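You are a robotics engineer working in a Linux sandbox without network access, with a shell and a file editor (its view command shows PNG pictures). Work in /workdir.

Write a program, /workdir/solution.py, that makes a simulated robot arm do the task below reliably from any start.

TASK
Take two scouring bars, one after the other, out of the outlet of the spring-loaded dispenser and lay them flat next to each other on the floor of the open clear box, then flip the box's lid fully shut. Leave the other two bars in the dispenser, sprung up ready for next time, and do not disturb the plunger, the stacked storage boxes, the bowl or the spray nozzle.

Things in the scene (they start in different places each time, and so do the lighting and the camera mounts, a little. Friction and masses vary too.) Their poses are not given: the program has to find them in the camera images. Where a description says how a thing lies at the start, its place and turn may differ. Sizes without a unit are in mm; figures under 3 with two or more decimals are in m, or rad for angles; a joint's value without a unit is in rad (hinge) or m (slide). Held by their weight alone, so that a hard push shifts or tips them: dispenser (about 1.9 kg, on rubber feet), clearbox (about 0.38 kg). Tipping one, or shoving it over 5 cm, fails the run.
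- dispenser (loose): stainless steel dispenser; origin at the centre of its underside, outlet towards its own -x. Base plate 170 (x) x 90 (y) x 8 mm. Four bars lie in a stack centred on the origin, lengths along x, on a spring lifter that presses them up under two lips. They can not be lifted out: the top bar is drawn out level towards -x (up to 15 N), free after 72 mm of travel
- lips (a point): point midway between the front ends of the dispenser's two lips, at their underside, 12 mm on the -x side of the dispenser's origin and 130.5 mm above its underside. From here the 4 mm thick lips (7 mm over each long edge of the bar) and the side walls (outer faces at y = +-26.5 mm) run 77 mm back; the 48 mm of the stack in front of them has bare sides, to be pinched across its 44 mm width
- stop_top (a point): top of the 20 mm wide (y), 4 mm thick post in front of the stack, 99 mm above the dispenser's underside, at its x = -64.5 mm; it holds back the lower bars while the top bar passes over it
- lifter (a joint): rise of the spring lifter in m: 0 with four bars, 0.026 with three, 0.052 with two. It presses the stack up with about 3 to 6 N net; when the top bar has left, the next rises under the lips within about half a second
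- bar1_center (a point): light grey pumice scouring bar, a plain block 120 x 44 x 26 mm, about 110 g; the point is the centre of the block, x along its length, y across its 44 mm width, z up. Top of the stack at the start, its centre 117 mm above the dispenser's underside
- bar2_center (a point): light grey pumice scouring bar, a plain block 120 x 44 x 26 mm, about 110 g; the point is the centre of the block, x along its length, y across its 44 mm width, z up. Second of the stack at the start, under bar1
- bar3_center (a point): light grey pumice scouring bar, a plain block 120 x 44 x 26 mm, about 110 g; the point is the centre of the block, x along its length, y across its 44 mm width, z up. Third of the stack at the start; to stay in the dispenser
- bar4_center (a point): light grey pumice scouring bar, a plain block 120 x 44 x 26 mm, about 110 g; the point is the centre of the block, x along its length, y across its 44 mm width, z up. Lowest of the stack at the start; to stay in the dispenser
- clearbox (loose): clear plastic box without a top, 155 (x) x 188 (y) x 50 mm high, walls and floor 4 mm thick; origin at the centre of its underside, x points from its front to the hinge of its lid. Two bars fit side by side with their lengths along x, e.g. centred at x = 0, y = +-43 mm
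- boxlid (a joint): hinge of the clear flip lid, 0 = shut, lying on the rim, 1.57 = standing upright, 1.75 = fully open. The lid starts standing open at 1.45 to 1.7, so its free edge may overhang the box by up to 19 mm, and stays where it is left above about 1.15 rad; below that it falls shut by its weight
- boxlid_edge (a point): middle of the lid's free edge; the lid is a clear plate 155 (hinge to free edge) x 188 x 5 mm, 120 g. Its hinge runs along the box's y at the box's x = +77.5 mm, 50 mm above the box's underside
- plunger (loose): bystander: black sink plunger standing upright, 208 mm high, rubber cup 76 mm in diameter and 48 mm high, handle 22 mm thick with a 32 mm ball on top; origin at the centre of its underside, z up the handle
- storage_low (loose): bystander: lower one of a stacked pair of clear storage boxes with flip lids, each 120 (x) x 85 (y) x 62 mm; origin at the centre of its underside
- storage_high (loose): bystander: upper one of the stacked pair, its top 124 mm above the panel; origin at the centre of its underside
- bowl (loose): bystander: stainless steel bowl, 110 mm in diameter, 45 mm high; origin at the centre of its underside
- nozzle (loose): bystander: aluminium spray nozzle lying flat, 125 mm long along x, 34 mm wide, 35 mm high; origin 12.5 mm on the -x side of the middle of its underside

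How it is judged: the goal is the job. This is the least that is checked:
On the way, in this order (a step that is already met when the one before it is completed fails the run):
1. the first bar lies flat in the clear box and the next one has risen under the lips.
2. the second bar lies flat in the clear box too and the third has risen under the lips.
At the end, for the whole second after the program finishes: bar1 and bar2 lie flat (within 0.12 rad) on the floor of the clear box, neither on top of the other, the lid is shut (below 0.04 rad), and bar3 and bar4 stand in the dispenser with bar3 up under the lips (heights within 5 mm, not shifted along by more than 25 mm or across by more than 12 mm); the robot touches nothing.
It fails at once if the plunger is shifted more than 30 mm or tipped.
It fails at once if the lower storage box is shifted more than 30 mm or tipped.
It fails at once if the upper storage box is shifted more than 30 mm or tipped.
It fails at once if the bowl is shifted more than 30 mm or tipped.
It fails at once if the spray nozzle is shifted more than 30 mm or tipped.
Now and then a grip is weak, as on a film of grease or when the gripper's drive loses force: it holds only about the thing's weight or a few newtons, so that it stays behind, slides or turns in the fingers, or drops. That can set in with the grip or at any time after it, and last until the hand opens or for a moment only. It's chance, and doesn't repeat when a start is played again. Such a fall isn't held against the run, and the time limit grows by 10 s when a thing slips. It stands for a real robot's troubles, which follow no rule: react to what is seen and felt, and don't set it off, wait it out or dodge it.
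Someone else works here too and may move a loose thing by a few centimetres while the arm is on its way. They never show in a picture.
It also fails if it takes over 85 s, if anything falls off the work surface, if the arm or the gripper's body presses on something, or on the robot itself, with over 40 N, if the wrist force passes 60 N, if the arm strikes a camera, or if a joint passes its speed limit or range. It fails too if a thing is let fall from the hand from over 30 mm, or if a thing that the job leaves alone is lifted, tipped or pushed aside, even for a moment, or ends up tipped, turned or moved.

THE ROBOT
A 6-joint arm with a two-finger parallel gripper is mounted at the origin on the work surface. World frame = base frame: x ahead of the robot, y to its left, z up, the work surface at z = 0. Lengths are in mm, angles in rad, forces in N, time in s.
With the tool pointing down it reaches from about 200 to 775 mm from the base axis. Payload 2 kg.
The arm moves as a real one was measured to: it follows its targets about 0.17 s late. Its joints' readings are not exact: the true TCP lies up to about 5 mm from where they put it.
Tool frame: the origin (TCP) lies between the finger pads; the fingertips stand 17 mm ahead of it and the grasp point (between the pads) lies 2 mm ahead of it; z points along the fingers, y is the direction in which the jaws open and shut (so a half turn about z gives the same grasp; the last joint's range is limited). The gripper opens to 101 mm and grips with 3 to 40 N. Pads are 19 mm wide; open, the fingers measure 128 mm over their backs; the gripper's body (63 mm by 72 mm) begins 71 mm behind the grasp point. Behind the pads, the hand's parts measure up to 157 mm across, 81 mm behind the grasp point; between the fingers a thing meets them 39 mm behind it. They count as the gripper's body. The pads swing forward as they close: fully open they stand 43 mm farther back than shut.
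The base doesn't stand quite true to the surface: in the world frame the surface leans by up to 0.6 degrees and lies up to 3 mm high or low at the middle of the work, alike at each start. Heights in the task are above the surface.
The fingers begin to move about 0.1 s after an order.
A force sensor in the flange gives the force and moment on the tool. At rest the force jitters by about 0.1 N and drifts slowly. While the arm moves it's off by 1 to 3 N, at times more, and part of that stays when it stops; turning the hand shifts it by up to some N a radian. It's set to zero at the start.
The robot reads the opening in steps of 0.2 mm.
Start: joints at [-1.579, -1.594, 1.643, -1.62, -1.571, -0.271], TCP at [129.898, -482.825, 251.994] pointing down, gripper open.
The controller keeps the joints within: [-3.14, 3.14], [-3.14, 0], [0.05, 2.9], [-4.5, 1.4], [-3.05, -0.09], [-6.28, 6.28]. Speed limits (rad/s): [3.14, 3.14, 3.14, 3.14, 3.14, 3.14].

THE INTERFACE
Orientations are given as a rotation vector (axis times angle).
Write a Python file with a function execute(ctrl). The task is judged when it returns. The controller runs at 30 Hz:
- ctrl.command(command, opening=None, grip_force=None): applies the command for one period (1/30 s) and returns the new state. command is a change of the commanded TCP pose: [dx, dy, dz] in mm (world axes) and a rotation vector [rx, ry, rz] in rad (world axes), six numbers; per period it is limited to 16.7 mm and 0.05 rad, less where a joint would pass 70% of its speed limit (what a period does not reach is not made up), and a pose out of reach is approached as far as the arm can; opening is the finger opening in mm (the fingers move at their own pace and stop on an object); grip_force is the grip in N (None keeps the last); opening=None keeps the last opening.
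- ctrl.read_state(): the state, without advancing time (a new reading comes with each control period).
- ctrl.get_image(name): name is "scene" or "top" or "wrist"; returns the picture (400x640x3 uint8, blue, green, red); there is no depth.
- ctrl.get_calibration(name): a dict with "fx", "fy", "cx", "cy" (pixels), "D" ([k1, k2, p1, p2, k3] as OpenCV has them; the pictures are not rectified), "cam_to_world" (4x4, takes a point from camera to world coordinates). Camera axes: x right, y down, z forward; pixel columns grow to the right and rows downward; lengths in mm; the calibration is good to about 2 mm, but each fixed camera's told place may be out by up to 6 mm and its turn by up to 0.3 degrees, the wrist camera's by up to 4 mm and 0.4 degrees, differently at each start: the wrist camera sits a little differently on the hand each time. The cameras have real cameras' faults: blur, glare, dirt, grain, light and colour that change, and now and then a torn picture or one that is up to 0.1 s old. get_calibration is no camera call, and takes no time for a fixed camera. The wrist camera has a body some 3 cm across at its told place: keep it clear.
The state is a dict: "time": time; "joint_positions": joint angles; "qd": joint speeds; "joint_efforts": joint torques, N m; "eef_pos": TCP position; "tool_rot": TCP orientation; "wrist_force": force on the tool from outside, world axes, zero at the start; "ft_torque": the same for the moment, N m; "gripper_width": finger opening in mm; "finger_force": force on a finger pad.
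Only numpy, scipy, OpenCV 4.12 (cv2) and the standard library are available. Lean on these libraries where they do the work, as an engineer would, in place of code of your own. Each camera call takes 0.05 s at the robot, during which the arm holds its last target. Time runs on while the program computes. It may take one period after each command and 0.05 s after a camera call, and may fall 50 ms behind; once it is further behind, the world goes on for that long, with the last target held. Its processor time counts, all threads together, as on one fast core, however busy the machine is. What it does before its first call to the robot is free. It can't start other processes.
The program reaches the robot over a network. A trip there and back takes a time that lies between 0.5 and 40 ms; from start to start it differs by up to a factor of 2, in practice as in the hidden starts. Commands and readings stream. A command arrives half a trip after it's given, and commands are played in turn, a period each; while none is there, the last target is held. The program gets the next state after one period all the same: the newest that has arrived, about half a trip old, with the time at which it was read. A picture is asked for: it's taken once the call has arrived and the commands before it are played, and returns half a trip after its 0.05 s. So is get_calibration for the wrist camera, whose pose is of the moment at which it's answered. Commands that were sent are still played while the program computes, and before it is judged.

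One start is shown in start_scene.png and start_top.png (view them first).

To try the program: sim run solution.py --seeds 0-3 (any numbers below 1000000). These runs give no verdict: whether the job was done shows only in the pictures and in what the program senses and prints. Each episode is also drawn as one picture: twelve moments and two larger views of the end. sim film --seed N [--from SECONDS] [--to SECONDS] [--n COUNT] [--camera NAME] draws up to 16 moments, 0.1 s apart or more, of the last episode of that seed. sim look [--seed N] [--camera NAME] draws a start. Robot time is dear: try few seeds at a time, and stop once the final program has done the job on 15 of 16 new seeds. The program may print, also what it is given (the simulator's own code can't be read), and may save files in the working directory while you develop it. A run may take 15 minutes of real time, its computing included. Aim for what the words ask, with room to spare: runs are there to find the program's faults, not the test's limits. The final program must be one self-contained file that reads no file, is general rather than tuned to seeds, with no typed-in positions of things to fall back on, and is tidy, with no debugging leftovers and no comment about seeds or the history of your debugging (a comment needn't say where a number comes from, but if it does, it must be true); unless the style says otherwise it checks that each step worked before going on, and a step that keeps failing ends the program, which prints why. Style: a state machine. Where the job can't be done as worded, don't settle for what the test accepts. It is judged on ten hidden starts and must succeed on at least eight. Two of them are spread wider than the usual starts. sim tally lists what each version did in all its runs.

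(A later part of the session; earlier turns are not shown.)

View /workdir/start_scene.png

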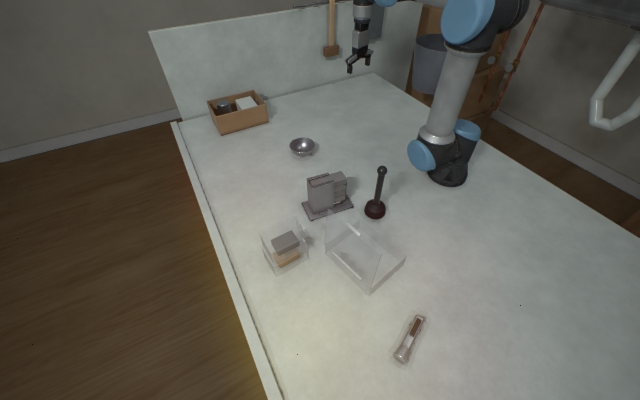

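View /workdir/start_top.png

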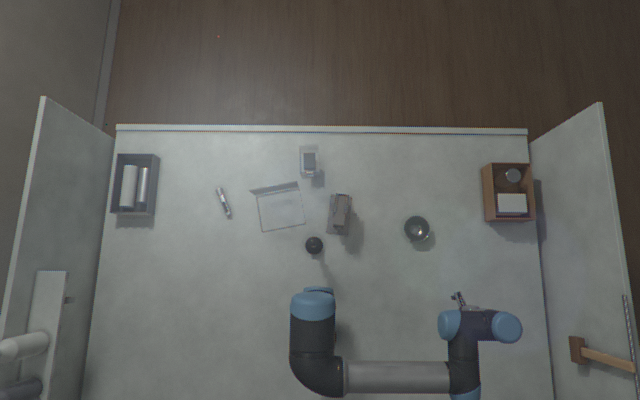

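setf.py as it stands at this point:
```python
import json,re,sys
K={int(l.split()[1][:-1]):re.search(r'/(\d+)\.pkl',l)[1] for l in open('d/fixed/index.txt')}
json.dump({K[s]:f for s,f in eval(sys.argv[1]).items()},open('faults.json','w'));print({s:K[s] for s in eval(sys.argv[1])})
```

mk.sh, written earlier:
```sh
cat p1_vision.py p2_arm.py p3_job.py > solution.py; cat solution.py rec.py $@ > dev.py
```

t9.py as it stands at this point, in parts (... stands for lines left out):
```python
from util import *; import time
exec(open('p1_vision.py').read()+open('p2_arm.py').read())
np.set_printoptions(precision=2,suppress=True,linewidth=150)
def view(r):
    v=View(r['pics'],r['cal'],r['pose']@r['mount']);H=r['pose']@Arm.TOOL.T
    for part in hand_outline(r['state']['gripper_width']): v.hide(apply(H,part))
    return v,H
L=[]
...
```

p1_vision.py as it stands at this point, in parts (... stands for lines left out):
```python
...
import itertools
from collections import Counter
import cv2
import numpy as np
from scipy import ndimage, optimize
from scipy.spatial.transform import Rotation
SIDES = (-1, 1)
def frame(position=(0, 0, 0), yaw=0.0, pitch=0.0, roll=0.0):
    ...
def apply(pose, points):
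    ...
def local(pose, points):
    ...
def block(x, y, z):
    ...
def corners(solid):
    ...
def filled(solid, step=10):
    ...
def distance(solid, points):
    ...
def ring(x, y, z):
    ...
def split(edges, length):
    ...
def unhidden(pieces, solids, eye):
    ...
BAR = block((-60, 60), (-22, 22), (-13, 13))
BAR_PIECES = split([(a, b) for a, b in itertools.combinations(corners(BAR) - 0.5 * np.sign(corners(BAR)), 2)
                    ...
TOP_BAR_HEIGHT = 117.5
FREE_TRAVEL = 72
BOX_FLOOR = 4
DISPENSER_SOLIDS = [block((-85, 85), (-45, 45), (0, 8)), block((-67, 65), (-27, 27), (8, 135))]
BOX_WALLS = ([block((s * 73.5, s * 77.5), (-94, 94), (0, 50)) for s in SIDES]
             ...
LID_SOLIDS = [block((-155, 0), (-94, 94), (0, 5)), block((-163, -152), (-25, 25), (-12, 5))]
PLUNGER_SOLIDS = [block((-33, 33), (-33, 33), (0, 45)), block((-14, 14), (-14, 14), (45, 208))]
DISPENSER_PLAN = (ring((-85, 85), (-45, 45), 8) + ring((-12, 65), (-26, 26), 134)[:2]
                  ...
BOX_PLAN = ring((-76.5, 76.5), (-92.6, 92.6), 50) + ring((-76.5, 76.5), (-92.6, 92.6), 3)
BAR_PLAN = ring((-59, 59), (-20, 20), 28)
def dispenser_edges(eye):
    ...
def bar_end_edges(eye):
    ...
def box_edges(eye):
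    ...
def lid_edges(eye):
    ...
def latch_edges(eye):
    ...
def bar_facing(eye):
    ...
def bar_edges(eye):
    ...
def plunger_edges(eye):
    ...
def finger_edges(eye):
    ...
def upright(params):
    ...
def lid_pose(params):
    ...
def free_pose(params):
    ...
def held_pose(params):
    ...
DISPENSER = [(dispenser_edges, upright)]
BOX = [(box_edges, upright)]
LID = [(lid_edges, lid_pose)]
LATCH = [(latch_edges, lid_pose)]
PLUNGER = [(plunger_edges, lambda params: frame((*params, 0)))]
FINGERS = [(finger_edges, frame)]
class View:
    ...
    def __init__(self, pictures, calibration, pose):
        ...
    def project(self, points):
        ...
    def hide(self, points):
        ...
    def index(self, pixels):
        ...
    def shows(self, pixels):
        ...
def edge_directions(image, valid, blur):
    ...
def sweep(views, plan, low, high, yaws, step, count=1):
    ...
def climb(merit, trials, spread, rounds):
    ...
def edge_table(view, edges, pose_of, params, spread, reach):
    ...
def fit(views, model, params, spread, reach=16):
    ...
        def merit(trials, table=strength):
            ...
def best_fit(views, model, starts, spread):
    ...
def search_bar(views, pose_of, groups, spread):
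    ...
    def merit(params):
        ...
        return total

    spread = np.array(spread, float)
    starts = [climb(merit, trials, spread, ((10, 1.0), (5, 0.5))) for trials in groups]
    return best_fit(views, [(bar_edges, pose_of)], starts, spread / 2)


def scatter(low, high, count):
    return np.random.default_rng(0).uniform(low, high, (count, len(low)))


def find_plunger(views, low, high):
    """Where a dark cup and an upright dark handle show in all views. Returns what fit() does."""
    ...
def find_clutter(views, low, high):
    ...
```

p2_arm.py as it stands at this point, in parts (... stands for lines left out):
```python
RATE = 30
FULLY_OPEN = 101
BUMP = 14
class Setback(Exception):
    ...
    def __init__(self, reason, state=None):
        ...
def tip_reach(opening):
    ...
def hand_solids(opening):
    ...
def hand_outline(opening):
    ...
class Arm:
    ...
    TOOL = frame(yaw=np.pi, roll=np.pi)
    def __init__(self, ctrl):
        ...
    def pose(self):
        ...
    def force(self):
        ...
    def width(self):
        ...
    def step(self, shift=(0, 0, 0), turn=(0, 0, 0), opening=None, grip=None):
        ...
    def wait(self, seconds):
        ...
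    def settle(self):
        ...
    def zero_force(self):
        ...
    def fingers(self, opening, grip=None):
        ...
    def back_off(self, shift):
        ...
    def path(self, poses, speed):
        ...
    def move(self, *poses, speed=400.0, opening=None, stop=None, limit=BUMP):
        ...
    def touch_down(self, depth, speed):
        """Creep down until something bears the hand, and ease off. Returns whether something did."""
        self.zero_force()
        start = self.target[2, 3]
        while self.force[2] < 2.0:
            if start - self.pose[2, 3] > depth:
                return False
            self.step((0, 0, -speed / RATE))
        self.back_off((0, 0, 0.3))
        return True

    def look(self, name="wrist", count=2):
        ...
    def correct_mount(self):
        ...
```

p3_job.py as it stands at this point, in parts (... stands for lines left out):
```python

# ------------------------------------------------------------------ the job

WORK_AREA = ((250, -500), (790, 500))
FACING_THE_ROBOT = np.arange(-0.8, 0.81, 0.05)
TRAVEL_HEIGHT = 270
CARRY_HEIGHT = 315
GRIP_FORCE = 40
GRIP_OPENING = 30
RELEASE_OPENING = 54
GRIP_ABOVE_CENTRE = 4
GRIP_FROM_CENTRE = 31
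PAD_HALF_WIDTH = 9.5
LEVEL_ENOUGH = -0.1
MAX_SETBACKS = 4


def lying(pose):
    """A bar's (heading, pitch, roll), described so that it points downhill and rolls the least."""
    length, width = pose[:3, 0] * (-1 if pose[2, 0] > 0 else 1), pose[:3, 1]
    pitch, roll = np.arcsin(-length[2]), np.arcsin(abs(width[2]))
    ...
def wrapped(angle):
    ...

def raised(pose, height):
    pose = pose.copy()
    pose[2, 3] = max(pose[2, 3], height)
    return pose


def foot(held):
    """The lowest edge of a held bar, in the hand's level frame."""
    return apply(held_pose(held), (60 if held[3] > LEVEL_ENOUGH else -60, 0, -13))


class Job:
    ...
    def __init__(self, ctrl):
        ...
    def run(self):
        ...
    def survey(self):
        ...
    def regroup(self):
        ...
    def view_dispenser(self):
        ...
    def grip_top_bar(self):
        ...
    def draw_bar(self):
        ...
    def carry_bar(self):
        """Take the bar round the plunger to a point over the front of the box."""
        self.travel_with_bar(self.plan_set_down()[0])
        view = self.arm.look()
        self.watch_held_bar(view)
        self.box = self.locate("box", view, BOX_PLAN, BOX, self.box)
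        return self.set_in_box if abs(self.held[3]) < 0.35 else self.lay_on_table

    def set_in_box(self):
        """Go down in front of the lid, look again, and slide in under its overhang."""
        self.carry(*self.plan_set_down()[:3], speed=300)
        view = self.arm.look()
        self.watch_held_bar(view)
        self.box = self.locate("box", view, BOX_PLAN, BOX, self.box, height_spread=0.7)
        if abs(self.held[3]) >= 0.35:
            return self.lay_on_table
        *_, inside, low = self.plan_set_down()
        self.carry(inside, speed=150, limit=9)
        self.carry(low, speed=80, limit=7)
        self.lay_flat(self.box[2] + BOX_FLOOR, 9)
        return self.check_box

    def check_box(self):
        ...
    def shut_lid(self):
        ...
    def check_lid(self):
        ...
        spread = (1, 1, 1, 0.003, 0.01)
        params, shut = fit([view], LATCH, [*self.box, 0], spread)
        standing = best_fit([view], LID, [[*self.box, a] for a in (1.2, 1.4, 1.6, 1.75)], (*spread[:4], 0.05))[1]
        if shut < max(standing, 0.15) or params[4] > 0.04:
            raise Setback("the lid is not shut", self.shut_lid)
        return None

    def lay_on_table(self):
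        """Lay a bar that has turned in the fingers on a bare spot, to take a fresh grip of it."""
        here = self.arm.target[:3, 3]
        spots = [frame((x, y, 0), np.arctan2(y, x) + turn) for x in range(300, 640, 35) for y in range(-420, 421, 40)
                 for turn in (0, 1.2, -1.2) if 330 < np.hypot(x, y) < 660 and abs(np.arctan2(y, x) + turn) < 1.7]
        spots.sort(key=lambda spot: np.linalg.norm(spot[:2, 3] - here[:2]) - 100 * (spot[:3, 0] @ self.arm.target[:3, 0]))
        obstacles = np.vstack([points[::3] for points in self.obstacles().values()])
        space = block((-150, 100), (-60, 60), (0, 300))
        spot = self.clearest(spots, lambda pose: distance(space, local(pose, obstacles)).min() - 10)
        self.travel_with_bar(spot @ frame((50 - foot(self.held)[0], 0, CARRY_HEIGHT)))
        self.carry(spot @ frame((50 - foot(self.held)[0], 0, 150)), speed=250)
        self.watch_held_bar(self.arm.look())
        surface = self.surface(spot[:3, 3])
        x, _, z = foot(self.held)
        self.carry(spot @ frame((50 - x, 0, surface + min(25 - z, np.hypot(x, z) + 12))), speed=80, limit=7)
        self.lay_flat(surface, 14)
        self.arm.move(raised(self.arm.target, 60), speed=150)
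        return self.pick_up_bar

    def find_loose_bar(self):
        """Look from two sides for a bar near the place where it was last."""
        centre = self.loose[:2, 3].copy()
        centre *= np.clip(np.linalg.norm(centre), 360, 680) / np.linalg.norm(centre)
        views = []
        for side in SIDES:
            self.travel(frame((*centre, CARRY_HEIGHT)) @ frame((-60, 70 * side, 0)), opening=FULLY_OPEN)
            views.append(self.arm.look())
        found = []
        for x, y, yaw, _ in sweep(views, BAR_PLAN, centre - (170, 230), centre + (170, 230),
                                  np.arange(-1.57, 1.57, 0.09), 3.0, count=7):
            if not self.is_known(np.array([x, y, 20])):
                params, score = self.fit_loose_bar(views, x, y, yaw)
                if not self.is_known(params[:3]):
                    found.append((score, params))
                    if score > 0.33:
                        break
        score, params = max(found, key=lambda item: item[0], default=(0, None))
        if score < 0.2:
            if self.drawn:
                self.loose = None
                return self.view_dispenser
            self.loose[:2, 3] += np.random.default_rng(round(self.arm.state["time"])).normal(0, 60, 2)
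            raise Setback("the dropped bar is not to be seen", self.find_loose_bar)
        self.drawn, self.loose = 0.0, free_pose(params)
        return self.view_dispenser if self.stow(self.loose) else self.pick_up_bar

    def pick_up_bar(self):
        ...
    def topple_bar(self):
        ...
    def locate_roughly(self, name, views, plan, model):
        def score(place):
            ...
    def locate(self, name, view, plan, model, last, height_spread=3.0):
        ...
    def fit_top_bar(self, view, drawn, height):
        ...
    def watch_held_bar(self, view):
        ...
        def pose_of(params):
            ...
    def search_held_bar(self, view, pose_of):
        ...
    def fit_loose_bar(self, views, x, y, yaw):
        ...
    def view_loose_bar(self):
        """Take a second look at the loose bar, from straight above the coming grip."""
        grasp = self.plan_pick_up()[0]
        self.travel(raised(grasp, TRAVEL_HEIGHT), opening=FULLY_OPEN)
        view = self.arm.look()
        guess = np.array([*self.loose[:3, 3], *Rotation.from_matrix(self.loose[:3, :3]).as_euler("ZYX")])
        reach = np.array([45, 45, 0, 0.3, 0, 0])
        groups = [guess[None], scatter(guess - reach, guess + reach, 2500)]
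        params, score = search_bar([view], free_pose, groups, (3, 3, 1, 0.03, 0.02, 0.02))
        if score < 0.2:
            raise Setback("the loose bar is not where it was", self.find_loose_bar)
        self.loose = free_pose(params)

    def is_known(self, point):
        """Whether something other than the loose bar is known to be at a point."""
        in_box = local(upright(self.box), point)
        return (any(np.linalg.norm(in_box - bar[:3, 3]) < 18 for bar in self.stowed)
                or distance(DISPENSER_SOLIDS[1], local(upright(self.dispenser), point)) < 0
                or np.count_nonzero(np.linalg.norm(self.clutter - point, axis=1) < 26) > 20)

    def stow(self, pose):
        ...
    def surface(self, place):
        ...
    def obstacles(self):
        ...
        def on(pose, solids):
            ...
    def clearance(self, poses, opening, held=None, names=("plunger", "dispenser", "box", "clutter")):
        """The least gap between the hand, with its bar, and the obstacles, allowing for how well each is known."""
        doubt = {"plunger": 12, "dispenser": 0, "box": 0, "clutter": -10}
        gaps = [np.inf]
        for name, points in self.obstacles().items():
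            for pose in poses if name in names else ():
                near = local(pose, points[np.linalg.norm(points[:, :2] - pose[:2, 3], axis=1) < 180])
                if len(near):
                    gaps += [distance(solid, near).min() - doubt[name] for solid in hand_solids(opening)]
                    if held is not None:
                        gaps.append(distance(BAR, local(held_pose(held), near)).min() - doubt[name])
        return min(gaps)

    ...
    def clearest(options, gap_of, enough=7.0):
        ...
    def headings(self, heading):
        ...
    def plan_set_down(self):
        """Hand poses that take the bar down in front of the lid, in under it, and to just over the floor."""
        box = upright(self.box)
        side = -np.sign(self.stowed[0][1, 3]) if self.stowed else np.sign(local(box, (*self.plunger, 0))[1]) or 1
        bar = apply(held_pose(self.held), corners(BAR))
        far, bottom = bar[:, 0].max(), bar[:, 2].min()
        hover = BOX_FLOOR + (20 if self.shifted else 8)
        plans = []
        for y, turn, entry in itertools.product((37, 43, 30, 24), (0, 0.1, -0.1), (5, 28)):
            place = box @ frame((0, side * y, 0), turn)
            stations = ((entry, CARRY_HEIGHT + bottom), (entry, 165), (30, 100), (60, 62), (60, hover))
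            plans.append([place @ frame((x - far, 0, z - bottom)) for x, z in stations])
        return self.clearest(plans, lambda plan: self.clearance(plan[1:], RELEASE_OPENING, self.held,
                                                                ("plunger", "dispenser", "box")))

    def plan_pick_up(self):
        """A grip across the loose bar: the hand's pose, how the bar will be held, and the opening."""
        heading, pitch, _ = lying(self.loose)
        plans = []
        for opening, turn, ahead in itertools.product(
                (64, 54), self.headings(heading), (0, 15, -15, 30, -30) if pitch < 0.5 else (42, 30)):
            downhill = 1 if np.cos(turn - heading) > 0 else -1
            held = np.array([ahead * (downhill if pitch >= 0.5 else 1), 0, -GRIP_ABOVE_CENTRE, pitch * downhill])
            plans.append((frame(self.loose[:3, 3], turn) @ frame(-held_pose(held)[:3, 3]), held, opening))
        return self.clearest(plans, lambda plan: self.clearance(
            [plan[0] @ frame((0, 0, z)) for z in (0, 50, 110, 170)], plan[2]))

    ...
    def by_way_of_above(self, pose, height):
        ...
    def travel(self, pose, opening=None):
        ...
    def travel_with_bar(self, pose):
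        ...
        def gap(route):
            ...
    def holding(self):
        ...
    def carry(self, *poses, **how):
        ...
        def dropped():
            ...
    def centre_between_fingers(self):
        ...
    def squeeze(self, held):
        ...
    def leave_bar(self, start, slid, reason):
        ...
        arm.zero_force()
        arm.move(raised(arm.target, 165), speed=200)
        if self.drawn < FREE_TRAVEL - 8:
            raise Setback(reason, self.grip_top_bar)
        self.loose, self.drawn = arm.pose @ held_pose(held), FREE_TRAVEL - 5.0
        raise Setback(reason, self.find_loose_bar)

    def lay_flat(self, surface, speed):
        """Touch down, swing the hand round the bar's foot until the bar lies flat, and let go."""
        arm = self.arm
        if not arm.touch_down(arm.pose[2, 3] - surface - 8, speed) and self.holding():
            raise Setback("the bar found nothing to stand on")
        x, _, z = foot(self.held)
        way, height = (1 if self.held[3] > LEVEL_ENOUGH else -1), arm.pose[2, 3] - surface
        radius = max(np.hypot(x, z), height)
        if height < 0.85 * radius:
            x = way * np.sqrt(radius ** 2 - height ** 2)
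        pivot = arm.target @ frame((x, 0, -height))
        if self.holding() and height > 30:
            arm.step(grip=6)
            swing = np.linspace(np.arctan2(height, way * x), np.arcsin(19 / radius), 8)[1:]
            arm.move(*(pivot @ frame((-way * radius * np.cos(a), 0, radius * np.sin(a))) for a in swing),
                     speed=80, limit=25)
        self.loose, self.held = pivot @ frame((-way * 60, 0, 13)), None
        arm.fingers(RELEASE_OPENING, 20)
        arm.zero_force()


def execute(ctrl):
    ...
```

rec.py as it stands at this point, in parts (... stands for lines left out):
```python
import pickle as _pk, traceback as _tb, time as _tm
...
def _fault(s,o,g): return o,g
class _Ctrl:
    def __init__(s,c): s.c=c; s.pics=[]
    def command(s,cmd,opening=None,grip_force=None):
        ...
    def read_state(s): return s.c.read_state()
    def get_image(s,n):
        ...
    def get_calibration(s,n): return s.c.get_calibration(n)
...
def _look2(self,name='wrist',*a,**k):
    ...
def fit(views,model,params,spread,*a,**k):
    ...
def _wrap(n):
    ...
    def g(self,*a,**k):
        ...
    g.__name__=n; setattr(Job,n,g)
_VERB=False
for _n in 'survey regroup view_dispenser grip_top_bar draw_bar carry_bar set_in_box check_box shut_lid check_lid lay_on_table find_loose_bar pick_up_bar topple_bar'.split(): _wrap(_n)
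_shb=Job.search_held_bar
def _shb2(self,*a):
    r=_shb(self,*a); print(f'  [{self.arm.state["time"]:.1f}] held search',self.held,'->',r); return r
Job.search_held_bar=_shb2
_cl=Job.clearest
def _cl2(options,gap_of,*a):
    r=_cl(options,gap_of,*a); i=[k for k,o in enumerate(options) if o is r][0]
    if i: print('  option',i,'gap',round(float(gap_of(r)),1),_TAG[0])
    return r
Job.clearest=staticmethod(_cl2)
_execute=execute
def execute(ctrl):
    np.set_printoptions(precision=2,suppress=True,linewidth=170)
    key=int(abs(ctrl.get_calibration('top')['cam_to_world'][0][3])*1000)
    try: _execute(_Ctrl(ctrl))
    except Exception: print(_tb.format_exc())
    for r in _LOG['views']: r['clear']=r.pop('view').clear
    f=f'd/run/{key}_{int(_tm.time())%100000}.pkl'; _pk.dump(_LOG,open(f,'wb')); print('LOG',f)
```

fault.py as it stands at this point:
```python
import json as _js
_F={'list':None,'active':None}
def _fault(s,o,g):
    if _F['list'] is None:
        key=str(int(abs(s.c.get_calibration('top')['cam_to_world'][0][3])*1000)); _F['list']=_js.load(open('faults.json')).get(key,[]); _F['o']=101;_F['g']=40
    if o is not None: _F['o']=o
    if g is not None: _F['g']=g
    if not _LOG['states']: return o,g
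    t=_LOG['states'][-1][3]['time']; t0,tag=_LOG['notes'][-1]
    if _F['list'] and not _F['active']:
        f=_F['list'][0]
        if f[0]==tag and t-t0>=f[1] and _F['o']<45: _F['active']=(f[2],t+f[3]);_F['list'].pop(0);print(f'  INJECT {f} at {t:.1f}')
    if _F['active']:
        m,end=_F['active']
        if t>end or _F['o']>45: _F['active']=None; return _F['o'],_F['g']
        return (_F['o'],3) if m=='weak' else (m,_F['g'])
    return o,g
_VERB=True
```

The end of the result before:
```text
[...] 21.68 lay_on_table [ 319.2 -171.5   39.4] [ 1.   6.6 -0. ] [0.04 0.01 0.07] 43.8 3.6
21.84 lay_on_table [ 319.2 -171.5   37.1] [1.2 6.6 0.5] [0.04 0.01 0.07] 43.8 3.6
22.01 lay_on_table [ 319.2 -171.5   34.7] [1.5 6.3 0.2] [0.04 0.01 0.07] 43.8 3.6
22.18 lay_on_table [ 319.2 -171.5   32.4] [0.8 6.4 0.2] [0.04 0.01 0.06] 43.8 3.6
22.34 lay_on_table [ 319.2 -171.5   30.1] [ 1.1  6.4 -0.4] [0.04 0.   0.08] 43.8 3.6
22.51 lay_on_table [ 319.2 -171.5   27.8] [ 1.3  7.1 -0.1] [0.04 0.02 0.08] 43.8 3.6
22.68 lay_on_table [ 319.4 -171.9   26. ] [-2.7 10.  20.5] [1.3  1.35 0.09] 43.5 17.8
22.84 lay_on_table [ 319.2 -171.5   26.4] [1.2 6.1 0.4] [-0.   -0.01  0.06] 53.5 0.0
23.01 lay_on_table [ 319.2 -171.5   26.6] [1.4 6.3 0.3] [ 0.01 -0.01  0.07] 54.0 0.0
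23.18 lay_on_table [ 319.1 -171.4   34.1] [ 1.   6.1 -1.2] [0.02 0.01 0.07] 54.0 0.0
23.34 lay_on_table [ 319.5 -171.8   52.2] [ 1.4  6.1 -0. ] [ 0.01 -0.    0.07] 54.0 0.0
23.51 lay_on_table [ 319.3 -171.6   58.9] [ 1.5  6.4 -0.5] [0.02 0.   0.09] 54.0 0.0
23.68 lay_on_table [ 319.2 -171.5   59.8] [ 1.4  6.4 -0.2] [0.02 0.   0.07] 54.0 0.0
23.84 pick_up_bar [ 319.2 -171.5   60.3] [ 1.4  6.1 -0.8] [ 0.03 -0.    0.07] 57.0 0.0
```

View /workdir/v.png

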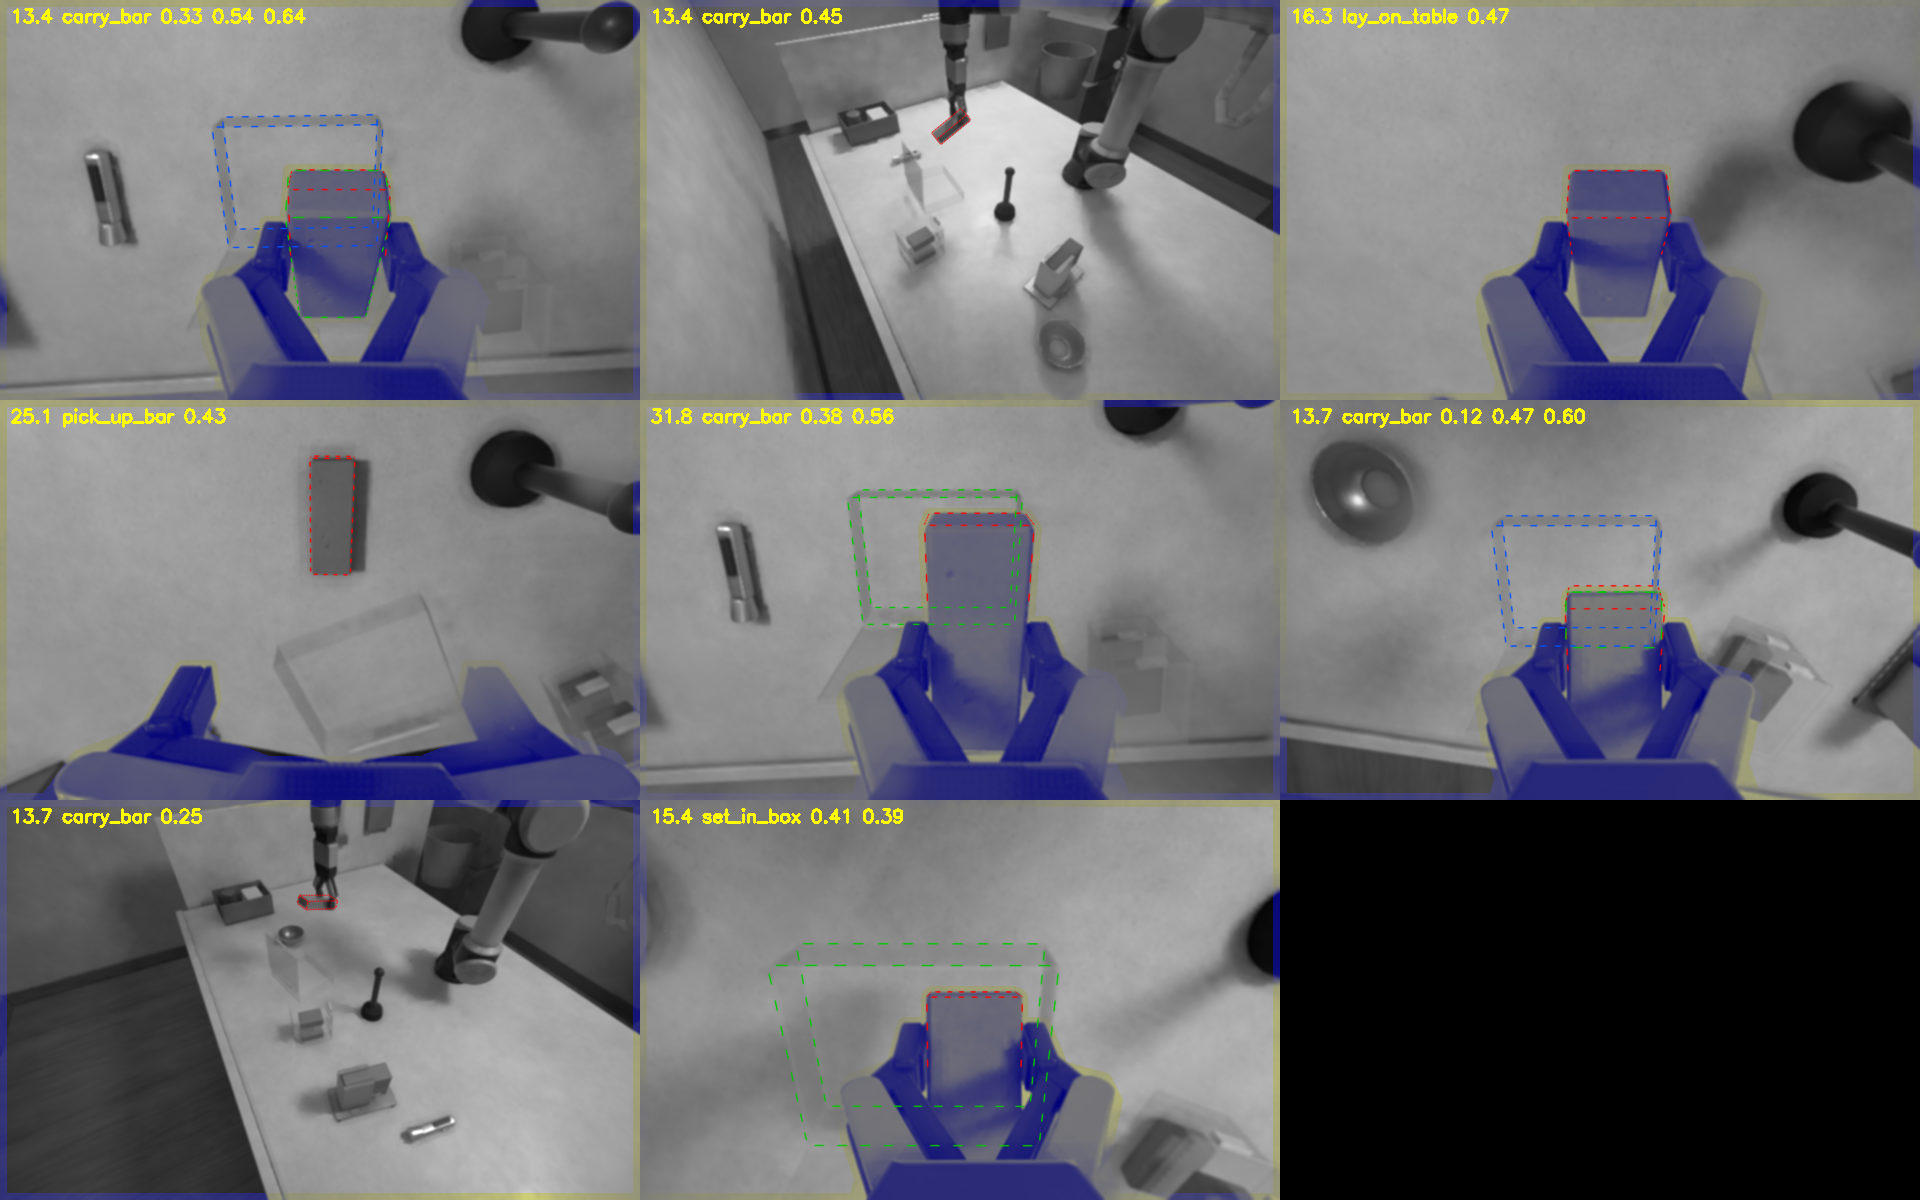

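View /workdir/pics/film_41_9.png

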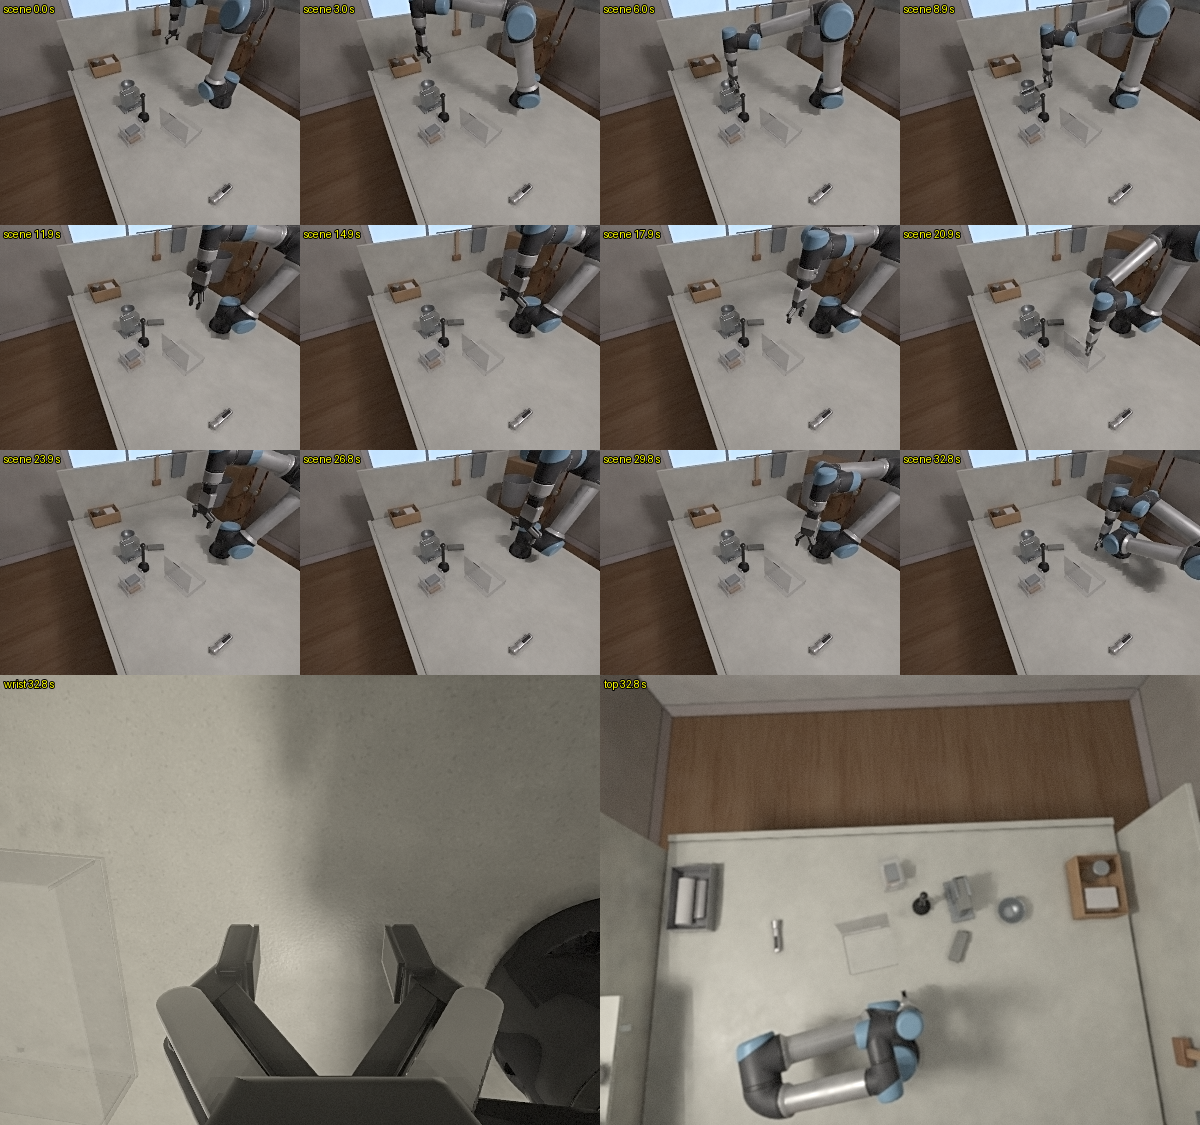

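```bash
cd /workdir; cat > ed.py <<'E'
class F:
    def __init__(s,f): s.f=f; s.s=open(f).read()
    def rep(s,a,b):
        assert a in s.s,a
        s.s=s.s.replace(a,b)
    def between(s,a,b,new):
        i=s.s.index(a);j=s.s.index(b,i);s.s=s.s[:i]+new+s.s[j:]
    def save(s): open(s.f,'w').write(s.s)
E
python3 - <<'E'
from ed import F
f=F('p1_vision.py')
f.rep('''def scatter(low''','''def bar_shade(views, pose):
    """Brightness of a supposed bar over that of its surroundings: well below 1 for a real one."""
    around = filled(BAR + [[-14], [14]], 20)
    ratios = []
    for view in views:
        inside, outside = (view.project(apply(pose, points)) for points in
                           (filled(BAR + [[10], [-10]], 15), around[distance(BAR, around) > 18]))
        inside, outside = (view.grey[view.index(pixels[view.shows(pixels)])] for pixels in (inside, outside))
        if min(len(inside), len(outside)) > 10:
            ratios.append(np.percentile(inside, 70) / np.percentile(outside, 70))
    return min(ratios, default=1.0)


def scatter(low''')
f.save()
f=F('p2_arm.py')
f.between("        start = self.target[2, 3]","        self.back_off((0, 0, 0.3))",'''        start, felt = self.target[2, 3], [0.0] * 3
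        while felt[-1] < 2.5 and np.mean(felt[-3:]) < 1.4:
            if start - self.pose[2, 3] > depth:
                return False
            self.step((0, 0, -speed / RATE))
            felt.append(self.force[2])
''')
f.save()
f=F('p3_job.py')
f.rep("abs(self.held[3]) < 0.35 else","abs(self.held[3]) < STEEP else")
f.rep("abs(self.held[3]) >= 0.35","abs(self.held[3]) >= STEEP")
f.rep("LEVEL_ENOUGH = -0.1\n","STEEP = 0.6\nLEAST_RADIUS = 240\n")
f.between("def foot(held)","class Job",'''def downhill(held):
    """Which end of a held bar touches down first: 1 for the far one, -1 for the near one."""
    return 1 if held[3] > -0.1 else -1


''')
f.rep('''        self.lay_flat(self.box[2] + BOX_FLOOR, 9)
''','''        floor = self.box[2] + BOX_FLOOR
        self.touch_down(floor, 9)
        flat = self.arm.target.copy()
        flat[2, 3] = floor + max(15 - self.held[2], 15)
        if self.holding() and (abs(self.held[3]) > 0.12 or self.arm.target[2, 3] > flat[2, 3] + 10):
            self.arm.step(grip=PIVOT_FORCE)
            self.arm.move(flat, speed=40, limit=25)
        self.let_go(flat @ frame(self.held[:3]))
''')
f.rep("GRIP_FORCE = 40\n","GRIP_FORCE = 40\nPIVOT_FORCE = 6\n")
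f.rep('''"""Go down in front of the lid, look again, and slide in under its overhang."""''','''"""Go down in front of the lid, look again, and set the bar down under the lid's overhang.

        A bar that slants a little is pressed level in a light grip before it is let go.
        """''')
f.rep('''        bar = apply(held_pose(self.held), corners(BAR))
        far, bottom = bar[:, 0].max(), bar[:, 2].min()''','''        far, bottom = self.held[0] + 60, apply(held_pose(self.held), corners(BAR))[:, 2].min()''')
f.between("    def lay_flat","def execute",'''    def touch_down(self, surface, speed):
        if not self.arm.touch_down(self.arm.pose[2, 3] - surface - 8, speed) and self.holding():
            raise Setback("the bar found nothing to stand on")

    def let_go(self, resting):
        self.loose, self.held = resting, None
        self.arm.fingers(RELEASE_OPENING, 20)
        self.arm.zero_force()


''')
f.between("    def lay_on_table","    def find_loose_bar",'''    def lay_on_table(self):
        """Stand a bar that has turned in the fingers on a bare spot, and swing the hand round its
        foot until it lies flat, so as to take a fresh grip of it."""
        arm, spot = self.arm, self.plan_bare_spot()
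        self.travel_with_bar(raised(spot, CARRY_HEIGHT))
        self.carry(raised(spot, 150), speed=250)
        self.watch_held_bar(arm.look())
        surface, way = self.surface(spot[:3, 3]), downhill(self.held)
        x, _, z = apply(held_pose(self.held), (way * 60, 0, -13))
        self.carry(spot @ frame((50 * way - x, 0, surface + min(20 - z, np.hypot(x, z) + 14))), speed=90, limit=7)
        self.touch_down(surface, 12)
        height = arm.pose[2, 3] - surface
        radius = max(np.hypot(x, z), height)
        if height < 0.85 * radius:
            x = way * np.sqrt(radius ** 2 - height ** 2)
        foot = arm.target @ frame((x, 0, -height))
        if self.holding() and height > 26:
            arm.step(grip=PIVOT_FORCE)
            swing = np.linspace(np.arctan2(height, way * x), np.arcsin(21 / radius), 8)[1:]
            arm.move(*(foot @ frame((-way * radius * np.cos(a), 0, radius * np.sin(a))) for a in swing),
                     speed=80, limit=25)
        self.let_go(foot @ frame((-way * 60, 0, 13)))
        return self.pick_up_bar

''')
f.rep('''    def plan_pick_up(self):''','''    def plan_bare_spot(self):
        """A pose on the surface, near the hand, with room to lay a bar down and to pick it up again."""
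        hand = self.arm.target
        spots = [frame((radius * np.cos(azimuth), radius * np.sin(azimuth), 0), azimuth + turn)
                 for radius in range(340, 660, 35) for azimuth in np.arange(-0.9, 0.91, 0.1)
                 for turn in (0, 1.3, -1.3) if abs(azimuth + turn) < 1.7]
        spots.sort(key=lambda spot: np.linalg.norm(spot[:2, 3] - hand[:2, 3]) - 150 * (spot[:3, 0] @ hand[:3, 0]))
        points = np.vstack([points[::3] for points in self.obstacles().values()])
        space = block((-165, 100), (-60, 60), (0, 300))
        return self.clearest(spots, lambda spot: distance(space, local(spot, points)).min() - 15)

    def plan_pick_up(self):''')
f.rep("downhill = 1 if np.cos","way = 1 if np.cos");f.rep("(downhill if pitch","(way if pitch");f.rep("pitch * downhill]","pitch * way]")
f.rep("        gaps = [np.inf]\n","        gaps = [np.linalg.norm(pose[:2, 3]) - LEAST_RADIUS for pose in poses]\n")
f.between("        centre = self.loose[:2, 3].copy()","        self.drawn, self.loose = 0.0",'''        centre = self.loose[:2, 3].copy()
        centre *= np.clip(np.linalg.norm(centre), 380, 680) / np.linalg.norm(centre)
        views, nearer = [], np.sign(self.arm.target[1, 3] - centre[1]) or 1
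        for side in (nearer, -nearer):
            self.travel(frame((*centre, CARRY_HEIGHT)) @ frame((-60, 70 * side, 0)), opening=FULLY_OPEN)
            views.append(self.arm.look())
        best, params = 0.0, None
        for x, y, yaw, _ in sweep(views, BAR_PLAN, centre - (190, 340), centre + (190, 340),
                                  np.arange(-1.57, 1.57, 0.09), 3.0, count=16):
            if best < 0.36 and self.may_be_loose_bar(views, frame((x, y, 20), yaw), 0.95):
                found, score = self.fit_loose_bar(views, x, y, yaw)
                if score > best and self.may_be_loose_bar(views, free_pose(found), 0.9):
                    best, params = score, found
        if best < 0.22:
            if self.drawn:
                self.loose = None
                return self.view_dispenser
            self.loose[:2, 3] = self.box[:2] + self.dispenser[:2] - centre
            raise Setback("the dropped bar is not to be seen", self.find_loose_bar)
''')
f.between("    def is_known","    def stow",'''    def may_be_loose_bar(self, views, pose, shade):
        """Whether something at a pose is as dark as a bar, and is not a thing known to be there."""
        point = pose[:3, 3]
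        in_box = local(upright(self.box), point)
        known = (any(distance(BAR, local(bar, in_box)) < 0 for bar in self.stowed)
                 or distance(DISPENSER_SOLIDS[1], local(upright(self.dispenser), point)) < 0
                 or np.linalg.norm(point[:2] - self.plunger) < 30
                 or np.count_nonzero(np.linalg.norm(self.clutter - point, axis=1) < 26) > 20)
        return not known and np.linalg.norm(point[:2]) > 200 and bar_shade(views, pose) < shade

''')
f.rep('''        if score < 0.2:
            raise Setback("the loose''','''        if score < 0.22 or bar_shade([view], free_pose(params)) > 0.92:
            raise Setback("the loose''')
f.rep("np.sqrt(radius ** 2 - height ** 2)","np.sqrt(radius ** 2 - height ** 2)")
f.save()
f=F('rec.py')
f.between("    try: _execute","    for r in _LOG",'''    try: _execute(_Ctrl(ctrl))
    except BaseException: print(_tb.format_exc()[-1500:])
''')
f.rep("_cl=Job.clearest","""_bs=bar_shade
def bar_shade(v,p):
    r=_bs(v,p)
    if _VERB and r<.95: print('     shade',p[:3,3].round(),np.array(lying(p)),round(r,2))
    return r
_flb=Job.fit_loose_bar
def _flb2(self,*a):
    r=_flb(self,*a); print('     loose fit',r[0],round(r[1],2)); return r
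Job.fit_loose_bar=_flb2
_cl=Job.clearest""")
f.save()
f=F('fault.py')
f.rep("        return (_F['o'],3) if","        if m=='turn': return (44.6,3)\n        return (_F['o'],3) if")
f.save()
E
python3 setf.py "{9:[['carry_bar',0.7,50,.15]],11:[['carry_bar',0.3,'turn',.2],['carry_bar',1.3,50,.15]],12:[['draw_bar',1.35,50,.15],['set_in_box',1.0,50,.15]]}"; sh mk.sh fault.py; sim run dev.py --seeds 9,11,12 | tee out.txt
```

```text
{9: '246982', 11: '243598', 12: '256165'}
seed 9: ran (62.53 s, 2.17 s of it while the program computed)
  peaks (forces smoothed over 0.04 s; joint_speed as a share of its limit): {'wrist_N': 12.25, 'joint_speed': 0.5}; upsets: ['clearbox was moved 22 mm at 25.3 s']
  printed:
      [0.0] survey held None loose None
      [0.0] view_dispenser held None loose None
      [3.4] grip_top_bar held None loose None
      [7.3] draw_bar held [31.  0. -4.  0.] loose None
      [10.7] carry_bar held [31.  0. -4.  0.] loose None
      INJECT ['carry_bar', 0.7, 50, 0.15] at 11.4
    12.3 s, carry_bar: the bar dropped
      [12.3] regroup held None loose [386.8  -12.37 311.35  -2.91   0.     0.  ]
      [12.8] find_loose_bar held None loose [386.8  -12.37 311.35  -2.91   0.     0.  ]
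         shade [ 371. -286.   20.] [-0.67  0.    0.  ] 0.71
         loose fit [ 372.19 -289.27    9.29   -0.63    0.04    0.  ] 0.31
         shade [ 372. -289.    9.] [-0.63  0.04  0.  ] 0.7
         shade [503.  95.  20.] [-1.39  0.    0.  ] 0.88
         loose fit [489.27  91.03  20.21  -1.4   -0.01   1.56] 0.25
         shade [ 344. -265.   20.] [-0.67  0.    0.  ] 0.68
         loose fit [ 375.97 -291.38   17.5    -0.66    0.2    -0.24] 0.23
         shade [ 497. -274.   20.] [-1.48  0.    0.  ] 0.82
         loose fit [ 504.49 -257.07   25.45   -1.19    0.43    0.42] 0.26
         shade [494. 134.  20.] [-1.39  0.    0.  ] 0.9
         loose fit [481.19 121.06  25.69  -1.39  -0.02   1.61] 0.26
         shade [ 398. -304.   20.] [-0.67  0.    0.  ] 0.73
         loose fit [ 372.51 -286.77   25.45   -0.68    0.27   -0.25] 0.24
         shade [ 377. -259.   20.] [-0.31  0.    0.  ] 0.77
         loose fit [ 369.23 -279.72   27.84   -0.6    -0.12    0.02] 0.18
      [15.0] pick_up_bar held None loose [ 372.19 -289.27    9.29   -0.63    0.04    0.  ]
         shade [ 375. -293.   10.] [-0.63  0.03  0.05] 0.73
      [22.6] carry_bar held [ 0.    0.   -4.    0.03] loose None
      [24.4] set_in_box held [ 0.    0.   -4.    0.03] loose None
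      [30.2] check_box held None loose [400.39  62.99  22.72  -2.95   0.     0.  ]
      [32.7] view_dispenser held None loose None
      [34.4] grip_top_bar held None loose None
      [38.3] draw_bar held [31.  0. -4.  0.] loose None
      [41.7] carry_bar held [31.  0. -4.  0.] loose None
      [43.7] set_in_box held [31.  0. -4.  0.] loose None
      [49.0] check_box held None loose [384.36 136.61  22.65  -2.96   0.     0.  ]
      [51.4] view_dispenser held None loose None
      [53.1] shut_lid held None loose None
      [58.8] check_lid held None loose None
    Done: two bars lie in the box, the lid is shut and the next bar is up.
    LOG d/run/246982_20288.pkl
seed 11: ran (42.23 s, 4.76 s of it while the program computed)
  peaks (forces smoothed over 0.04 s; joint_speed as a share of its limit): {'wrist_N': 41.54, 'joint_speed': 0.53}
  printed:
      [0.0] survey held None loose None
      [0.0] view_dispenser held None loose None
      [4.1] grip_top_bar held None loose None
      [8.1] draw_bar held [31.  0. -4.  0.] loose None
      [11.5] carry_bar held [31.  0. -4.  0.] loose None
      INJECT ['carry_bar', 0.3, 'turn', 0.2] at 11.9
    12.8 s, carry_bar: the bar dropped
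      [12.8] regroup held None loose [456.84 100.73 311.15   2.99   0.     0.  ]
      [13.3] find_loose_bar held None loose [456.84 100.73 311.15   2.99   0.     0.  ]
         shade [444. 118.  20.] [-0.4  0.   0. ] 0.66
         loose fit [443.17 116.62  18.03  -0.43   0.01  -0.01] 0.32
         shade [443. 117.  18.] [-0.43  0.01  0.01] 0.66
         shade [462. 154.  20.] [-0.4  0.   0. ] 0.69
         loose fit [461.72 155.34  21.25  -0.42  -0.03   0.06] 0.26
         shade [585. 181.  20.] [-0.31  0.    0.  ] 0.79
         loose fit [585.45 177.75  18.79  -0.25   0.03   0.05] 0.14
         shade [450. -80.  20.] [-1.03  0.    0.  ] 0.46
         loose fit [436.46 -65.77  56.81   0.36   1.56   0.02] 0.14
         shade [591. 223.  20.] [-0.31  0.    0.  ] 0.78
         loose fit [595.64 222.13  15.22  -0.27   0.01   0.08] 0.17
         shade [507. 142.  20.] [-0.31  0.    0.  ] 0.9
         loose fit [504.05 142.52  63.42   1.15   1.5   -0.07] 0.2
         shade [441.  10.  20.] [ 0.14 -0.    0.  ] 0.8
         loose fit [461.87 -27.    61.18  -0.44   1.63  -0.  ] 0.11
         shade [417. 127.  20.] [-0.4  0.   0. ] 0.63
         loose fit [444.61 115.86  24.65  -0.4    0.27   0.11] 0.27
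         shade [471. 103.  20.] [-0.49  0.    0.  ] 0.68
         loose fit [456.51 111.18  17.86  -0.43  -0.03   0.14] 0.24
         shade [426. 181.  20.] [ 1.31 -0.    0.  ] 0.69
         loose fit [465.56 174.71  66.1    1.28   1.55  -0.1 ] 0.16
      [15.6] pick_up_bar held None loose [443.17 116.62  18.03  -0.43   0.01   0.01]
      option 7 gap -9.4 pick_up_bar
         shade [443. 115.  18.] [2.72 0.03 0.01] 0.64
      option 6 gap -8.3 pick_up_bar
    20.2 s, pick_up_bar: the hand bumped into something
      [20.2] regroup held None loose [443.23 115.24  18.45   2.72   0.03   0.01]
      [22.6] find_loose_bar held None loose [443.23 115.24  18.45   2.72   0.03   0.01]
         shade [445. 117.  20.] [-0.4  0.   0. ] 0.66
         loose fit [442.87 117.18  17.51  -0.42   0.01   0.11] 0.33
         shade [443. 117.  18.] [-0.42  0.01  0.11] 0.66
         shade [460. 153.  20.] [-0.4  0.   0. ] 0.71
         loose fit [507.28 144.59  59.78  -1.81   1.61   0.04] 0.24
         shade [589. 171.  20.] [-0.22  0.    0.  ] 0.8
         loose fit [591.34 173.95  15.27  -0.27   0.02   0.08] 0.19
         shade [421. -39.  20.] [-0.85  0.    0.  ] 0.34
         loose fit [443.63 -59.61  60.12  -2.33   1.59   0.05] 0.17
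         shade [436. -66.  20.] [-0.94  0.    0.  ] 0.35
         loose fit [442.76 -58.49  63.11  -2.46   1.59  -0.08] 0.18
         shade [451. -93.  20.] [-0.94  0.    0.  ] 0.38
         loose fit [440.51 -70.84  57.05   0.27   1.55  -0.07] 0.16
         shade [598. 213.  20.] [-0.22  0.    0.  ] 0.82
         loose fit [596.32 216.9   17.52  -0.27   0.04   0.06] 0.17
         shade [418. 126.  20.] [-0.4  0.   0. ] 0.62
         loose fit [448.28 114.77  16.19  -0.4    0.2    0.11] 0.27
         shade [508. 144.  20.] [-0.31  0.    0.  ] 0.9
         loose fit [505.59 143.03  69.96   1.17   1.54  -0.04] 0.26
         shade [442.   6.  20.] [ 0.05 -0.    0.  ] 0.94
         loose fit [452.38 -34.53  63.01   0.71   1.6    0.04] 0.13
         shade [463. -27.  20.] [-0.58  0.    0.  ] 0.4
         loose fit [441.81 -59.94  63.53   0.64   1.55  -0.05] 0.19
      [24.9] pick_up_bar held None loose [442.87 117.18  17.51  -0.42   0.01   0.11]
      option 7 gap -8.9 pick_up_bar
         shade [444. 116.  17.] [2.72 0.03 0.08] 0.65
      option 6 gap -9.6 pick_up_bar
    29.7 s, pick_up_bar: the hand bumped into something
      [29.7] regroup held None loose [443.81 116.44  17.36   2.72   0.03   0.08]
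      [32.0] find_loose_bar held None loose [443.81 116.44  17.36   2.72   0.03   0.08]
         shade [446. 115.  20.] [-0.4  0.   0. ] 0.66
         loose fit [442.79 117.22  17.39  -0.42   0.     0.11] 0.34
         shade [443. 117.  17.] [-0.42  0.    0.11] 0.66
         shade [458. 154.  20.] [-0.4  0.   0. ] 0.72
         loose fit [507.   144.36  64.92  -1.94   1.61  -0.08] 0.25
         shade [590. 169.  20.] [-0.22  0.    0.  ] 0.8
         loose fit [590.97 173.77  16.07  -0.28   0.03   0.11] 0.23
         shade [419. -41.  20.] [-0.85  0.    0.  ] 0.35
         loose fit [439.99 -61.08  63.69  -2.42   1.59   0.13] 0.15
         shade [449. -86.  20.] [-1.03  0.    0.  ] 0.31
         loose fit [440.35 -71.09  56.43   0.4    1.56   0.05] 0.16
         shade [599. 211.  20.] [-0.22  0.    0.  ] 0.83
         loose fit [596.48 217.12  15.76  -0.27   0.04   0.05] 0.15
         shade [419. 127.  20.] [-0.4  0.   0. ] 0.62
         loose fit [444.42 116.05  23.3   -0.41   0.22   0.07] 0.29
         shade [443. -14.  20.] [-0.58  0.    0.  ] 0.38
         loose fit [443.48 -60.11  62.09   0.73   1.55  -0.02] 0.18
         shade [506. 145.  20.] [-0.22  0.    0.  ] 0.9
         loose fit [505.54 143.16  69.9    1.08   1.53  -0.14] 0.27
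         shade [485. -41.  20.] [-0.67  0.    0.  ] 0.9
         loose fit [440.64 -71.48  59.29   0.29   1.55  -0.06] 0.17
         shade [425. 181.  20.] [ 1.22 -0.    0.  ] 0.68
         loose fit [451.77 160.24  58.07   1.27   1.52   0.01] 0.18
      [34.3] pick_up_bar held None loose [442.79 117.22  17.39  -0.42   0.     0.11]
      option 7 gap -8.8 pick_up_bar
         shade [444. 116.  15.] [2.72 0.03 0.09] 0.66
      option 6 gap -9.3 pick_up_bar
    39.5 s, pick_up_bar: the hand bumped into something
      [39.5] regroup held None loose [443.95 116.    15.09   2.72   0.03   0.09]
    39.8 s, regroup: the hand bumped into something
      [39.8] regroup held None loose [443.95 116.    15.09   2.72   0.03   0.09]
    40.2 s, regroup: the hand bumped into something
      [40.2] regroup held None loose [443.95 116.    15.09   2.72   0.03   0.09]
    40.6 s, regroup: the hand bumped into something
      [40.6] regroup held None loose [443.95 116.    15.09   2.72   0.03   0.09]
    40.9 s, regroup: the hand bumped into something
    Stopped: regroup keeps failing.
    LOG d/run/243598_20230.pkl
seed 12: stopped at 82.81 s: the program stopped with an error, or used up its computing time (82.81 s, 2.25 s of it while the program computed)
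  peaks (forces smoothed over 0.04 s; joint_speed as a share of its limit): {'wrist_N': 18.75, 'joint_speed': 0.48}
  printed:
    Traceback (most recent call last):
      File "/workdir/dev.py", line 1255, in execute
        f=f'd/run/{key}_{int(_tm.time())%100000}.pkl'; _pk.dump(_LOG,open(f,'wb')); print('LOG',f)
                                                       ~~~~~~~~^^^^^^^^^^^^^^^^^^^
    OSError: [Errno 27] File too large
      [0.0] survey held None loose None
      [0.0] view_dispenser held None loose None
      [3.6] grip_top_bar held None loose None
      [7.7] draw_bar held [31.  0. -4.  0.] loose None
      INJECT ['draw_bar', 1.35, 50, 0.15] at 9.1
      [11.1] carry_bar held [31.  0. -4.  0.] loose None
      [13.0] held search [31.  0. -4.  0.] -> [ 55.14  -0.3  -12.83   1.2 ]
      [13.0] lay_on_table held [ 55.14  -0.3  -12.83   1.2 ] loose None
      option 78 gap 8.1 lay_on_table
      [16.2] held search [ 55.14  -0.3  -12.83   1.2 ] -> [ 63.57  -0.32 -13.35   1.19]
      [21.9] pick_up_bar held None loose [388.44 277.46  17.54  -0.7    0.     0.  ]
         shade [383. 283.  16.] [2.45 0.01 0.01] 0.72
      [28.9] carry_bar held [ 0.    0.   -4.   -0.01] loose None
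      [30.5] set_in_box held [ 0.    0.   -4.   -0.01] loose None
      INJECT ['set_in_box', 1.0, 50, 0.15] at 31.5
    31.9 s, set_in_box: the bar dropped
      [31.9] regroup held None loose [549.75 121.3  129.27   2.9    0.01   0.  ]
      [33.8] find_loose_bar held None loose [549.75 121.3  129.27   2.9    0.01   0.  ]
         shade [ 468. -111.   20.] [-0.13  0.    0.  ] 0.59
         loose fit [ 459.87 -125.14   25.71   -0.18   -0.03    1.58] 0.19
         shade [ 460. -125.   26.] [2.96 0.03 1.54] 0.92
         shade [468. -78.  20.] [-0.04  0.    0.  ] 0.58
         loose fit [481.17 -79.63  15.61  -0.18  -0.04   0.01] 0.14
         shade [481. -80.  16.] [2.96 0.04 0.01] 0.59
         shade [549.  81.  20.] [-0.22  0.    0.  ] 0.9
         loose fit [556.36  77.76  25.85  -0.22   0.05   1.7 ] 0.27
         shade [ 507. -114.   20.] [-0.4  0.   0. ] 0.54
         loose fit [ 503.1  -132.51   62.73   -1.92    1.54   -0.08] 0.13
         shade [675. 171.  20.] [ 1.22 -0.    0.  ] 0.95
         loose fit [694.17 137.63  58.84   1.     0.5   -0.39] 0.17
         shade [498. 162.  20.] [ 1.22 -0.    0.  ] 0.89
         loose fit [543.48 122.88  73.56  -0.24   1.64  -0.06] 0.16
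         shade [543. 123.  74.] [2.96 1.5  0.  ] 0.81
         shade [564. 120.  20.] [-0.22  0.    0.  ] 0.78
         loose fit [559.96 122.62  35.92  -0.21   0.44   0.05] 0.32
         shade [560. 123.  36.] [-0.21  0.44  0.05] 0.8
         shade [663.  15.  20.] [-0.04  0.    0.  ] 0.59
         loose fit [672.51  15.73  24.17  -0.1   -0.    -0.07] 0.18
         shade [516. 222.  20.] [ 1.31 -0.    0.  ] 0.87
         loose fit [550.35 192.6   37.15   1.22   0.47  -0.24] 0.19
         shade [654. 102.  20.] [ 1.31 -0.    0.  ] 0.93
         loose fit [652.02 101.14  25.1    1.3    0.06   1.44] 0.19
      [36.3] pick_up_bar held None loose [559.96 122.62  35.92  -0.21   0.44   0.05]
         shade [559. 121.  34.] [-0.22  0.44  0.08] 0.78
      [43.7] carry_bar held [ 0.    0.   -4.    0.44] loose None
      [44.7] set_in_box held [ 0.    0.   -4.    0.44] loose None
      [51.8] check_box held None loose [581.57 113.72  26.11  -0.24   0.     0.  ]
      [54.3] view_dispenser held None loose None
      [55.8] grip_top_bar held None loose None
      [59.9] draw_bar held [31.  0. -4.  0.] loose None
      [63.2] carry_bar held [31.  0. -4.  0.] loose None
      [65.3] set_in_box held [31.  0. -4.  0.] loose None
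      [70.7] check_box held None loose [597.61 186.67  24.83  -0.24   0.     0.  ]
      [73.2] view_dispenser held None loose None
      [74.8] shut_lid held None loose None
      [80.5] check_lid held None loose None
    Done: two bars lie in the box, the lid is shut and the next bar is up.
seed 9 drawn, picture: /workdir/pics/film_44_9.png
seed 11 drawn, picture: /workdir/pics/film_44_11.png
seed 12 drawn, picture: /workdir/pics/film_44_12.png
3 run
```

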